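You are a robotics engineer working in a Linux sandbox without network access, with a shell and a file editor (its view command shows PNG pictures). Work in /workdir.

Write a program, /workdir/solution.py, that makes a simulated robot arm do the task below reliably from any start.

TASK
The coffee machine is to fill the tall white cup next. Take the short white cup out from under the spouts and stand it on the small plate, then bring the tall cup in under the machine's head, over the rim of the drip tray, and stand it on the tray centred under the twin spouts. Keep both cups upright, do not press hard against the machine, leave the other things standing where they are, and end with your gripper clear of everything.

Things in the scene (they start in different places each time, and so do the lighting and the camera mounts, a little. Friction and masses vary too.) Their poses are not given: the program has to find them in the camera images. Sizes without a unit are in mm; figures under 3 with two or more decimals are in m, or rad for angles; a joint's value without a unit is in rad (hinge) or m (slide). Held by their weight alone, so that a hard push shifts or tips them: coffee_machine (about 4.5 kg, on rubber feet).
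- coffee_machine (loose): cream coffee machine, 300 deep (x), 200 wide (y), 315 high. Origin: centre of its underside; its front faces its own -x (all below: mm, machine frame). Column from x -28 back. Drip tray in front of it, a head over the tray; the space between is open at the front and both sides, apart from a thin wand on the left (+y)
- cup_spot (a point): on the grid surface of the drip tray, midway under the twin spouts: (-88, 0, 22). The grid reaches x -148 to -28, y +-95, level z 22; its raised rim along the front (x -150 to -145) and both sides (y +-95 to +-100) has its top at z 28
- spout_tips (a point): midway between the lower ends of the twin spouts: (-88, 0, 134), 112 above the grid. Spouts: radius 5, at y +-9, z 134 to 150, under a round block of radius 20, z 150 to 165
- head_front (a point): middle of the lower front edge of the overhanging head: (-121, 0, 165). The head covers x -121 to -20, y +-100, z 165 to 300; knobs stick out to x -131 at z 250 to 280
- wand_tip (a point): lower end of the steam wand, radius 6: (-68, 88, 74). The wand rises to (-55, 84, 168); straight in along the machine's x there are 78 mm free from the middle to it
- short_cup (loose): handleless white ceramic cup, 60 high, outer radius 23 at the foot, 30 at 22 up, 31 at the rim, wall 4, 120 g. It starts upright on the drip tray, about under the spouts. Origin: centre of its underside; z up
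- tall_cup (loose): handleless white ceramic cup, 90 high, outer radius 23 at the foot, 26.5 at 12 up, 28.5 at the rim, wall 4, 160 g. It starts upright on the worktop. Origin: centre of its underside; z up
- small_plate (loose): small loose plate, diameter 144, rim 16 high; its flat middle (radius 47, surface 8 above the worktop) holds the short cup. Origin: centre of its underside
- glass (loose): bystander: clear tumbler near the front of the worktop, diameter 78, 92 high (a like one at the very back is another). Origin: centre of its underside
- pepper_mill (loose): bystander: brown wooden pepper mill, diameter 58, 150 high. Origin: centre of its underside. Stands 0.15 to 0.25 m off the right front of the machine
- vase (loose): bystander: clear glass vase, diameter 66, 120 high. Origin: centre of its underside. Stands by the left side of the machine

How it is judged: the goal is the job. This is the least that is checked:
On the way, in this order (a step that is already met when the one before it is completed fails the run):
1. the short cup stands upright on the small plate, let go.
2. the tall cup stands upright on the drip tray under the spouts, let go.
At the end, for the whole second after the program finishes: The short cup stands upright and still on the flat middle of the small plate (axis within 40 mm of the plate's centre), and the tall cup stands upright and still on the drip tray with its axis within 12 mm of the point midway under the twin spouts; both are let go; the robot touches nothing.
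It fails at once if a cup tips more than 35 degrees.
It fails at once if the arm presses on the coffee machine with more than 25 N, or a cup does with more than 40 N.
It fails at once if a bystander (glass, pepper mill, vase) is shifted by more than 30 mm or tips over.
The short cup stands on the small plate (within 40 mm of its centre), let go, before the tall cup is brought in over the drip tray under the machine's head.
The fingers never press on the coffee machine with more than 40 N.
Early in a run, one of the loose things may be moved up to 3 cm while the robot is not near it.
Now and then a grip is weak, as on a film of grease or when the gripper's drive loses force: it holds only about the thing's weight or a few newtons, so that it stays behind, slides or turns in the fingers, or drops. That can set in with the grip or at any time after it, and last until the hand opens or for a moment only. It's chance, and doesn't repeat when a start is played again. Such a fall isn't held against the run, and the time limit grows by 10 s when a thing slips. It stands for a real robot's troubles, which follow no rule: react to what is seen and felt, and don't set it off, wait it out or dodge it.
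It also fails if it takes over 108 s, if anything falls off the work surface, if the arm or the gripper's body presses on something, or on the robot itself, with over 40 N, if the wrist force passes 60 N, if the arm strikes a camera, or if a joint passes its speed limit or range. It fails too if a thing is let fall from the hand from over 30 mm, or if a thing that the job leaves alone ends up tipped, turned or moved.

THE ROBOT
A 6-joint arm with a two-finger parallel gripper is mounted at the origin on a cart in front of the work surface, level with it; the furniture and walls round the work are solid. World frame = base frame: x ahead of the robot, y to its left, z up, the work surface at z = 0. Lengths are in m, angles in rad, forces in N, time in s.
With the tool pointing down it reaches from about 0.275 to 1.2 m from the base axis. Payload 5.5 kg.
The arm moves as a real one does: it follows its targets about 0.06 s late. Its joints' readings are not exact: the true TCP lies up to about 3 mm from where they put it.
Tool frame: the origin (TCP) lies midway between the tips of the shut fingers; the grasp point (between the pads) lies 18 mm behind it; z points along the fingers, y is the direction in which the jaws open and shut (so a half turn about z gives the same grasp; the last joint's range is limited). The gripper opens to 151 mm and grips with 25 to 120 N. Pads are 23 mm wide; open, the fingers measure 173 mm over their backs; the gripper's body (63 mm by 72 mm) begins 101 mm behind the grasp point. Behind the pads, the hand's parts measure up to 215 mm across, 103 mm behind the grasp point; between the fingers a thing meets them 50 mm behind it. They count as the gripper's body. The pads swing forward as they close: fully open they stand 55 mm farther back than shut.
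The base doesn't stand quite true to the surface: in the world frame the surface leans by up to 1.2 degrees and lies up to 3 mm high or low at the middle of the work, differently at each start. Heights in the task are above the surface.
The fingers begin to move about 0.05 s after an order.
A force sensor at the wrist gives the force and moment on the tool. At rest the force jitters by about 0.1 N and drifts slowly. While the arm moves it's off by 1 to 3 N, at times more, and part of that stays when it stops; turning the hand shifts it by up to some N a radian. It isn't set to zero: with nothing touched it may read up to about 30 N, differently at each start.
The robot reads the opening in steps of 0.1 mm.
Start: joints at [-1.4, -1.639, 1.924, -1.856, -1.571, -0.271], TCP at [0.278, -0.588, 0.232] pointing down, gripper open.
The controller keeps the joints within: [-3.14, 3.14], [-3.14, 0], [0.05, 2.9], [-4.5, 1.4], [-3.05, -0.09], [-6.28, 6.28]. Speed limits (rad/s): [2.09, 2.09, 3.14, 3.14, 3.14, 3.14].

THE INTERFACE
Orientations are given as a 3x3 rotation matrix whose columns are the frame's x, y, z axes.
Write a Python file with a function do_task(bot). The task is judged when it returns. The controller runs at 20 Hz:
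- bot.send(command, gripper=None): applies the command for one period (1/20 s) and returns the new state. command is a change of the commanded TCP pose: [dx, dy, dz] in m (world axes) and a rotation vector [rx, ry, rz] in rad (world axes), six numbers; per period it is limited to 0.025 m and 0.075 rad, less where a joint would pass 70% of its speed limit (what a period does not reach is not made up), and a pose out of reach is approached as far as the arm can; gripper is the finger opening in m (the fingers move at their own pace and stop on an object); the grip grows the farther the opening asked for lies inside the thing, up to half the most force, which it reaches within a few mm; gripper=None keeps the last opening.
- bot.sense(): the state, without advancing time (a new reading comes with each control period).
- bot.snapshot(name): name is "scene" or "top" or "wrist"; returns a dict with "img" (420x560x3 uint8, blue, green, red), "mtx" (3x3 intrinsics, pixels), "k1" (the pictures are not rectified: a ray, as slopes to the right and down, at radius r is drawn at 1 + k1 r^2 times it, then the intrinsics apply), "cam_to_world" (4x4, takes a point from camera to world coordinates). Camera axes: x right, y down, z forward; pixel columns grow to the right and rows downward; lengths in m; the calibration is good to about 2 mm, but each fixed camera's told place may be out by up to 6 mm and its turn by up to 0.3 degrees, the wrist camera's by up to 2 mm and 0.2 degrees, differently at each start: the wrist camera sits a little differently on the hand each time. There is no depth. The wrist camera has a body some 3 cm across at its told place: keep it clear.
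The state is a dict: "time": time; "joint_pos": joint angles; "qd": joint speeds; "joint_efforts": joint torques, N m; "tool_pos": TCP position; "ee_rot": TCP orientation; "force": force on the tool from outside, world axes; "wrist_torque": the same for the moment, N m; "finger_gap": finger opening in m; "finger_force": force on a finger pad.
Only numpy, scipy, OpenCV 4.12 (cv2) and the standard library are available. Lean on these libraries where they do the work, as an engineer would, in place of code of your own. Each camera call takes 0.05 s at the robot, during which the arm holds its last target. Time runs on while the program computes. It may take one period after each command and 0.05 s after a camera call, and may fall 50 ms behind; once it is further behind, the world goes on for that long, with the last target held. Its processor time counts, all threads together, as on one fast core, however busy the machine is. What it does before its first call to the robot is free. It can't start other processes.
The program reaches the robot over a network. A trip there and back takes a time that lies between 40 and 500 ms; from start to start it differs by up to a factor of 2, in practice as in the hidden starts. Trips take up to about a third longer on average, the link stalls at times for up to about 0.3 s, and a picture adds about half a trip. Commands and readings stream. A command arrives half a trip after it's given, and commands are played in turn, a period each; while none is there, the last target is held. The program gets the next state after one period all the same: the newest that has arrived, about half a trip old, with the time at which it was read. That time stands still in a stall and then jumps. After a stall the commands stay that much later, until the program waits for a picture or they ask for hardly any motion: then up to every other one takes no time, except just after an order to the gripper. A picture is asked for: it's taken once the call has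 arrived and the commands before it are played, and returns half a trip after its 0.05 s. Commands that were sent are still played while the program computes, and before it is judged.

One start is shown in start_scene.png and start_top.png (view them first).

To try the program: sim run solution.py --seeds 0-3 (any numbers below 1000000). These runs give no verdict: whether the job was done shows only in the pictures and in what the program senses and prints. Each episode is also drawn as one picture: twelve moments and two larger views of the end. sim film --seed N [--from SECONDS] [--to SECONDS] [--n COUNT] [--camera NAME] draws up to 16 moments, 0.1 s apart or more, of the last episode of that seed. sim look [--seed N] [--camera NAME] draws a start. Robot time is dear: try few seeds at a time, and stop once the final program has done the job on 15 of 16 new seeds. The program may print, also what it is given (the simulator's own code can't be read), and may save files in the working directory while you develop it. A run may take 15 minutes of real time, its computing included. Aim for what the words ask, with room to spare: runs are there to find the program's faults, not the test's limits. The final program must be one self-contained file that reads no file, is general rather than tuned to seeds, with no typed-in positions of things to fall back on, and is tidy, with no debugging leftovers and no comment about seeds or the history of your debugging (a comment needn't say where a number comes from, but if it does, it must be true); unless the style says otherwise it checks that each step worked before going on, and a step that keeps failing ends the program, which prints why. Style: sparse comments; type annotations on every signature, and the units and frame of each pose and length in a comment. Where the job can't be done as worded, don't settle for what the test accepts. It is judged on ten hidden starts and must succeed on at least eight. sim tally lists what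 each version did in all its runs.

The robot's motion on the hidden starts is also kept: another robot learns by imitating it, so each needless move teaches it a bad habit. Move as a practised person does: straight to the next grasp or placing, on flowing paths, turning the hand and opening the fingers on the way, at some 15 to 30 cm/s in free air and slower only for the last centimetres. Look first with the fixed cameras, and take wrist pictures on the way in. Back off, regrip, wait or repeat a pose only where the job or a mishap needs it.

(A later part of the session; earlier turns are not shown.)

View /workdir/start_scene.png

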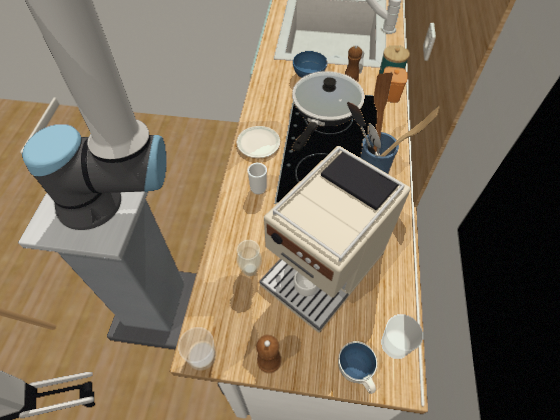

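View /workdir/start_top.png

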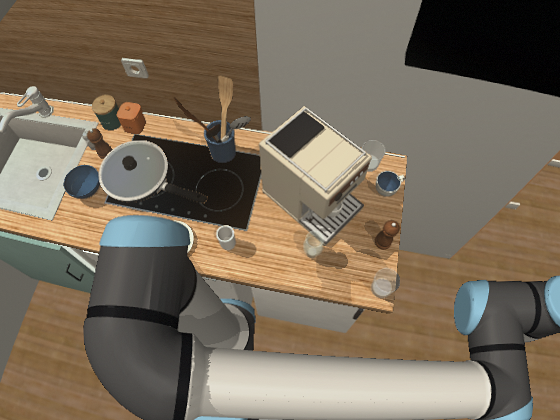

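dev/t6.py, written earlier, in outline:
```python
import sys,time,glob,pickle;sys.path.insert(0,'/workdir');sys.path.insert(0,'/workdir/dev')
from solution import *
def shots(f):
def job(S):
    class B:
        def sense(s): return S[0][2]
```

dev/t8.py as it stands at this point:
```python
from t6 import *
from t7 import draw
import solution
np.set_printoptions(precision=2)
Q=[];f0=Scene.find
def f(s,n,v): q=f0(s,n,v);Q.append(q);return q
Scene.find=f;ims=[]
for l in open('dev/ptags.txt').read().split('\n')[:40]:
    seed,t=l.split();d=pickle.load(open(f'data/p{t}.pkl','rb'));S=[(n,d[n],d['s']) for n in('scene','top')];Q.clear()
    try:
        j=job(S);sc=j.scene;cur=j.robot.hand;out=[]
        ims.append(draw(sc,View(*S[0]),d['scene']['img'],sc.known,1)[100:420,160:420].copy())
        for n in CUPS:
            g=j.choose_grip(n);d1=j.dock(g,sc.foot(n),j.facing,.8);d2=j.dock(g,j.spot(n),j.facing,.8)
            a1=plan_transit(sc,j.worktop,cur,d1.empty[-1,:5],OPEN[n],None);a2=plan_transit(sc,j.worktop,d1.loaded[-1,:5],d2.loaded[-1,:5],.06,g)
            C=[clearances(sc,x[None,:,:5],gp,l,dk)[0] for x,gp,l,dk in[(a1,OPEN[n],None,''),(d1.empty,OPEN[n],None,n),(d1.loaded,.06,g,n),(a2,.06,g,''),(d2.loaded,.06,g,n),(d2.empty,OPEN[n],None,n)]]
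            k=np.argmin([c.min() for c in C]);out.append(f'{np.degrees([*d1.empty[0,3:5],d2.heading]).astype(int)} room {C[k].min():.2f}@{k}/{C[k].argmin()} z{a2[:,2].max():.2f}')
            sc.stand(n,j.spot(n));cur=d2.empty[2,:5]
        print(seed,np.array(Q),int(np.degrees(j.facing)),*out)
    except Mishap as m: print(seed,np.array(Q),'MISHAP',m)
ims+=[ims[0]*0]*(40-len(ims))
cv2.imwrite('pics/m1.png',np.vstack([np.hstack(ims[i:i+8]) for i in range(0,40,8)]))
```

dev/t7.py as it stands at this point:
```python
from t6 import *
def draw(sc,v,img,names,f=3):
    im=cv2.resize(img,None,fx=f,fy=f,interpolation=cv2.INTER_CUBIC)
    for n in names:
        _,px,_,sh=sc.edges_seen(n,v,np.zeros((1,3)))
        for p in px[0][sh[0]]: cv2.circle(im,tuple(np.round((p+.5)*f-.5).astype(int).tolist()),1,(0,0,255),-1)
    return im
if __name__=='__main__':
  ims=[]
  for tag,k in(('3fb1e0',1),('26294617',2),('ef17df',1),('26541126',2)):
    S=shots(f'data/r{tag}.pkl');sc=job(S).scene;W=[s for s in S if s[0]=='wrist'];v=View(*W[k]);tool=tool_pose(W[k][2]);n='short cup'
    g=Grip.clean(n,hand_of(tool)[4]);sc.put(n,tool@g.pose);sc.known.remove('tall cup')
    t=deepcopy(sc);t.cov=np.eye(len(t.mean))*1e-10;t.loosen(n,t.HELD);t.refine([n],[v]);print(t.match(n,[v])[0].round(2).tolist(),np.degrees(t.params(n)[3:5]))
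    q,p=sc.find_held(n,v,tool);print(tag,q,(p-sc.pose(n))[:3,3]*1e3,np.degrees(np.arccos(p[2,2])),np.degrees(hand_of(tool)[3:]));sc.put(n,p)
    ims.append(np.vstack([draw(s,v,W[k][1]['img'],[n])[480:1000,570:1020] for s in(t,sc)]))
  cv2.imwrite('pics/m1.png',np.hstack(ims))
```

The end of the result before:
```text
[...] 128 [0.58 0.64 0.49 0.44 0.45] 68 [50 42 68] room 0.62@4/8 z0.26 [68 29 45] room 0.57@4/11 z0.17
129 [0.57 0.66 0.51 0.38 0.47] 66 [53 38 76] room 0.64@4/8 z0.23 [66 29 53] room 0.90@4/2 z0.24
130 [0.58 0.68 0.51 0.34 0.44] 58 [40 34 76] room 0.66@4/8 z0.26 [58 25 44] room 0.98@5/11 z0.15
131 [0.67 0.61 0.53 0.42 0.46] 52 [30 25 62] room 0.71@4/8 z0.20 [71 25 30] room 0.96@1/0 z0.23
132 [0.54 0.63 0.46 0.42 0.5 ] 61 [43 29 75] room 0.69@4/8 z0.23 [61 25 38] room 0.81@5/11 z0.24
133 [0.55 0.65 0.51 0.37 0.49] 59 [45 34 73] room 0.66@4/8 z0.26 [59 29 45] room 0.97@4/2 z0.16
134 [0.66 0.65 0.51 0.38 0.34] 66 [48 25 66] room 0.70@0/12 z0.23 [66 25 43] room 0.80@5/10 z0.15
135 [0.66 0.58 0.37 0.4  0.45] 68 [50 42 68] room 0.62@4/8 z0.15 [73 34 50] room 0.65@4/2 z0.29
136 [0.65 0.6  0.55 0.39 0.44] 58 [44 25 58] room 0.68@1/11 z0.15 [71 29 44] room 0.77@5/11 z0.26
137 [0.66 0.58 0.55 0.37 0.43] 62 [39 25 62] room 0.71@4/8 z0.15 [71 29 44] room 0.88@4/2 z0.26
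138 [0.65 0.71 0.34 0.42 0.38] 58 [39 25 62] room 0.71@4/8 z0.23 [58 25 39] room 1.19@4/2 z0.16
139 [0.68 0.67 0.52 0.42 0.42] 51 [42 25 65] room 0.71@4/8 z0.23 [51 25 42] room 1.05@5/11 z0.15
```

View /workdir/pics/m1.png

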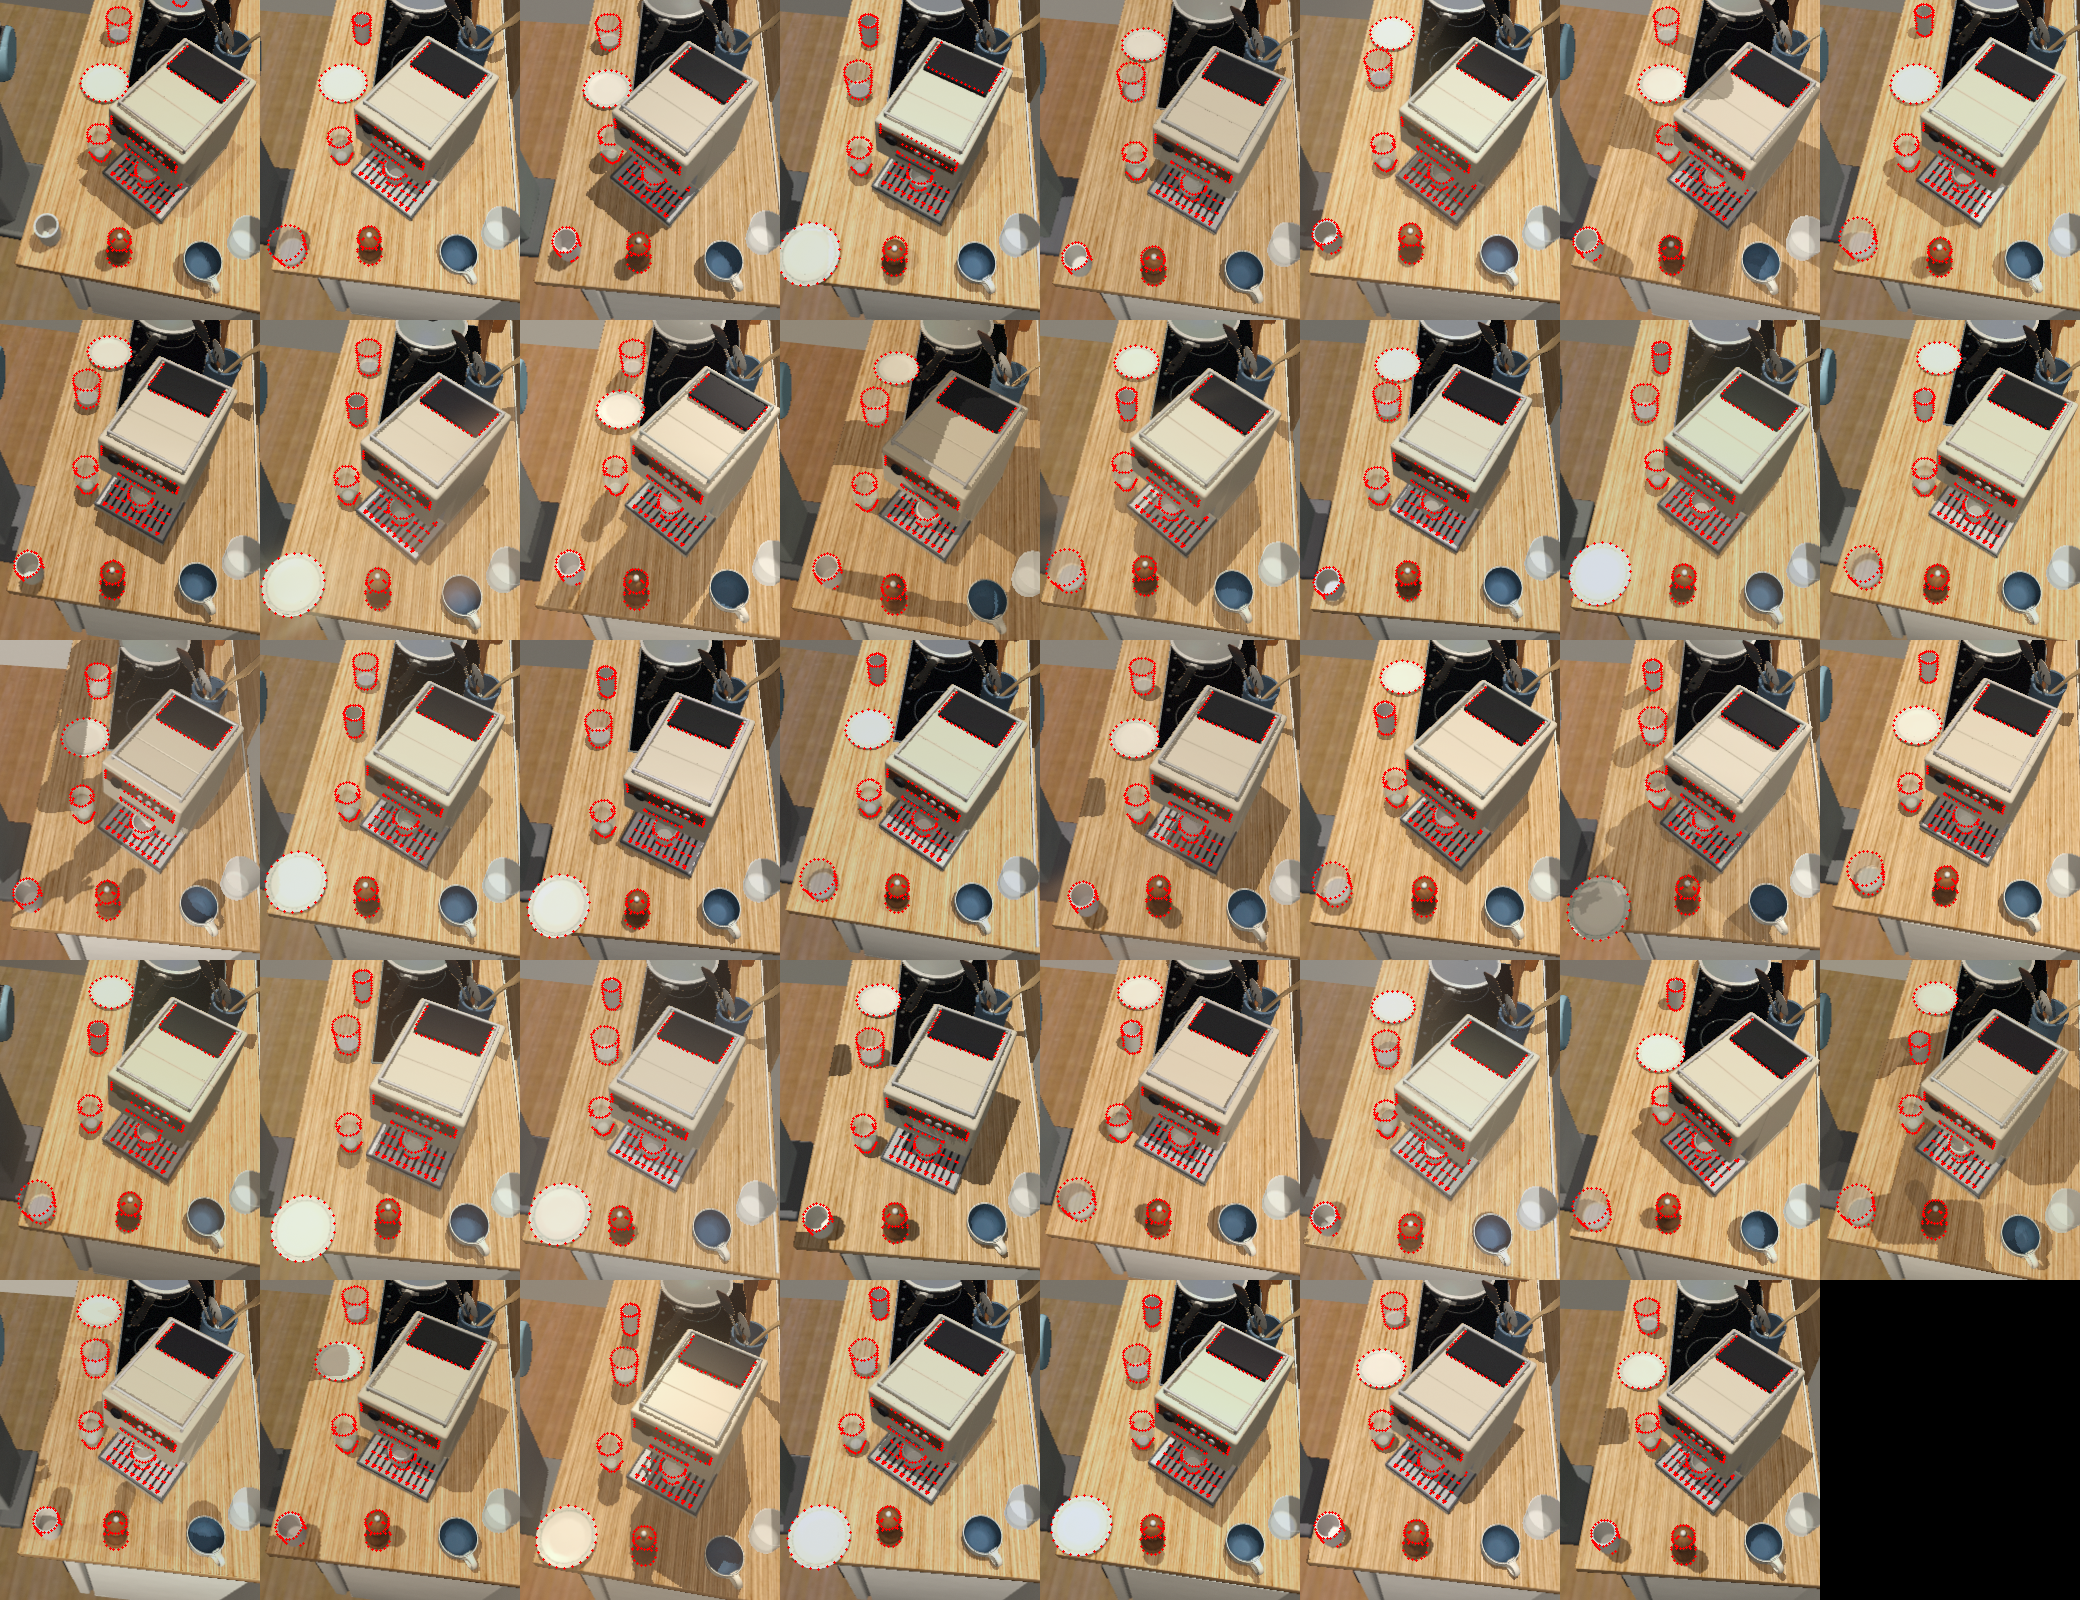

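```bash
cd /workdir; cat > dev/t9.py <<'E'
from t6 import *
from t7 import draw
np.set_printoptions(precision=2)
T=dict(l.split() for l in open('dev/ptags.txt').read().split('\n')[:40])
ims=[]
for seed in '100 114 109 127 104'.split():
    d=pickle.load(open(f'data/p{T[seed]}.pkl','rb'));V=[View(n,d[n],d['s']) for n in('scene','top')]
    sc=Scene();sc.find_machine(V);print(seed,sc.locate('machine',V,.015),sc.mean[:18]*1e3)
    for n in("plate","tall cup","mill","vase","glass"):
        feet=transform(sc.surface(),grid(*(np.arange(l,h,.005) for l,h in SEARCH_AREA),[0]));c=sc.colour_fit(n,V,feet);sc.stand(n,feet[0]);e=sc.match(n,V,feet-feet[0])[0];k=(e*(c+.3)).argmax()
        q=sc.find(n,V);print('  ',n,round(q,2),sc.foot(n),'best',feet[k],e[k].round(2),c[k].round(2),'rank',(c>c[k]).sum(),(c>.3).sum());sc.locate(n,V,.006)
    ims.append(np.vstack([draw(sc,V[0],d['scene']['img'],sc.known,1.5)[150:630,230:630],draw(sc,V[1],d['top']['img'],sc.known,1.5)[140:500,250:650]]))
cv2.imwrite('pics/m1.png',np.hstack(ims))
E
python3 dev/t9.py
```

View /workdir/pics/m1.png

```text
100 0.4270358097139692 [-0.   -0.    0.14 -2.69  9.32 -0.   -1.76  1.48  0.21 -1.19 -0.51 -0.19 -1.53 -2.18  0.32  1.77 -1.56  0.01]
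   plate 0.64 [0.49 0.12 0.  ] best [0.49 0.12 0.  ] 0.71 0.89 rank 0 2392
   tall cup 0.24 [ 0.68  0.51 -0.  ] best [ 0.45 -0.36  0.  ] 0.7 0.72 rank 3247 6407
   mill 0.46 [ 0.63 -0.38  0.  ] best [ 0.63 -0.38  0.  ] 0.53 0.87 rank 4 540
   vase 0.44 [ 0.53 -0.12  0.  ] best [ 0.45 -0.37  0.  ] 0.5 0.94 rank 0 6679
   glass 0.4 [0.5  0.32 0.  ] best [0.5  0.32 0.  ] 0.5 0.8 rank 1567 6569
114 0.3837218216673902 [-0.   -0.    0.23 -5.09 -2.67  0.   -4.66  1.09  1.33 -0.32 -3.    0.94 -0.21 -5.12  1.04  4.38 -0.41 -0.47]
   plate 0.55 [ 0.48  0.34 -0.  ] best [ 0.48  0.34 -0.  ] 0.69 0.8 rank 125 3366
   tall cup 0.42 [ 0.49  0.1  -0.  ] best [ 0.49  0.1  -0.  ] 0.48 0.88 rank 1993 6152
   mill 0.36 [ 0.62 -0.38  0.  ] best [ 0.62 -0.38  0.  ] 0.38 0.97 rank 0 550
   vase 0.19 [ 0.53 -0.14  0.  ] best [ 0.66 -0.16  0.  ] 0.4 0.88 rank 2286 6112
   glass 0.35 [ 0.42 -0.38  0.  ] best [ 0.42 -0.38  0.  ] 0.45 0.78 rank 2100 5996
109 0.40593916007418307 [  0.    -0.     0.41 -11.28  -4.62  -0.    -0.88   2.21  -0.64  -1.23  -0.81  -0.14  -3.04  -0.76   0.58   0.52  -2.92   0.5 ]
   plate 0.61 [ 0.43 -0.39  0.  ] best [ 0.43 -0.39  0.  ] 0.69 0.89 rank 0 3563
   tall cup 0.65 [ 0.49  0.11 -0.  ] best [ 0.49  0.11 -0.  ] 0.67 0.97 rank 0 6979
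   mill 0.27 [ 0.63 -0.38  0.01] best [ 0.63 -0.38  0.01] 0.52 0.52 rank 10 133
   vase 0.43 [ 0.51 -0.14  0.  ] best [ 0.51 -0.14  0.  ] 0.46 0.94 rank 0 6941
   glass 0.37 [ 0.49  0.33 -0.  ] best [ 0.49  0.33 -0.  ] 0.46 0.8 rank 1468 6896
127 0.4054972469347972 [ 0.    0.    0.1   0.57 -6.49  0.    1.84 -2.3  -0.68  0.62  0.76  0.32  1.41  2.85  1.07 -2.05  0.34  0.43]
   plate 0.68 [ 0.46 -0.37 -0.  ] best [ 0.46 -0.37 -0.  ] 0.76 0.89 rank 0 5274
   tall cup 0.58 [ 0.46  0.33 -0.  ] best [ 0.46  0.33 -0.  ] 0.62 0.94 rank 1322 7258
   mill 0.23 [ 0.61 -0.39  0.  ] best [ 0.61 -0.39  0.  ] 0.58 0.4 rank 18 61
   vase 0.42 [ 0.52 -0.13 -0.  ] best [ 0.52 -0.13 -0.  ] 0.45 0.94 rank 0 7778
   glass 0.48 [ 0.48  0.12 -0.  ] best [ 0.48  0.12 -0.  ] 0.54 0.89 rank 0 7439
104 0.47313600669179867 [ 0.    0.   -0.67  4.94  7.62 -0.    1.46 -0.65 -2.56 -0.8   0.99 -0.5  -1.05  2.14 -0.13 -1.38 -1.32  0.6 ]
   plate 0.45 [0.49 0.32 0.  ] best [0.49 0.32 0.  ] 0.54 0.83 rank 388 4673
   tall cup 0.49 [ 0.44 -0.39 -0.  ] best [ 0.44 -0.39 -0.  ] 0.5 0.97 rank 0 7150
   mill 0.35 [ 0.61 -0.39 -0.  ] best [ 0.61 -0.39 -0.  ] 0.39 0.91 rank 0 482
   vase 0.38 [ 0.53 -0.14 -0.  ] best [ 0.53 -0.14 -0.  ] 0.41 0.94 rank 816 6937
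   glass 0.33 [0.48 0.12 0.  ] best [0.48 0.12 0.  ] 0.37 0.89 rank 0 6679
```

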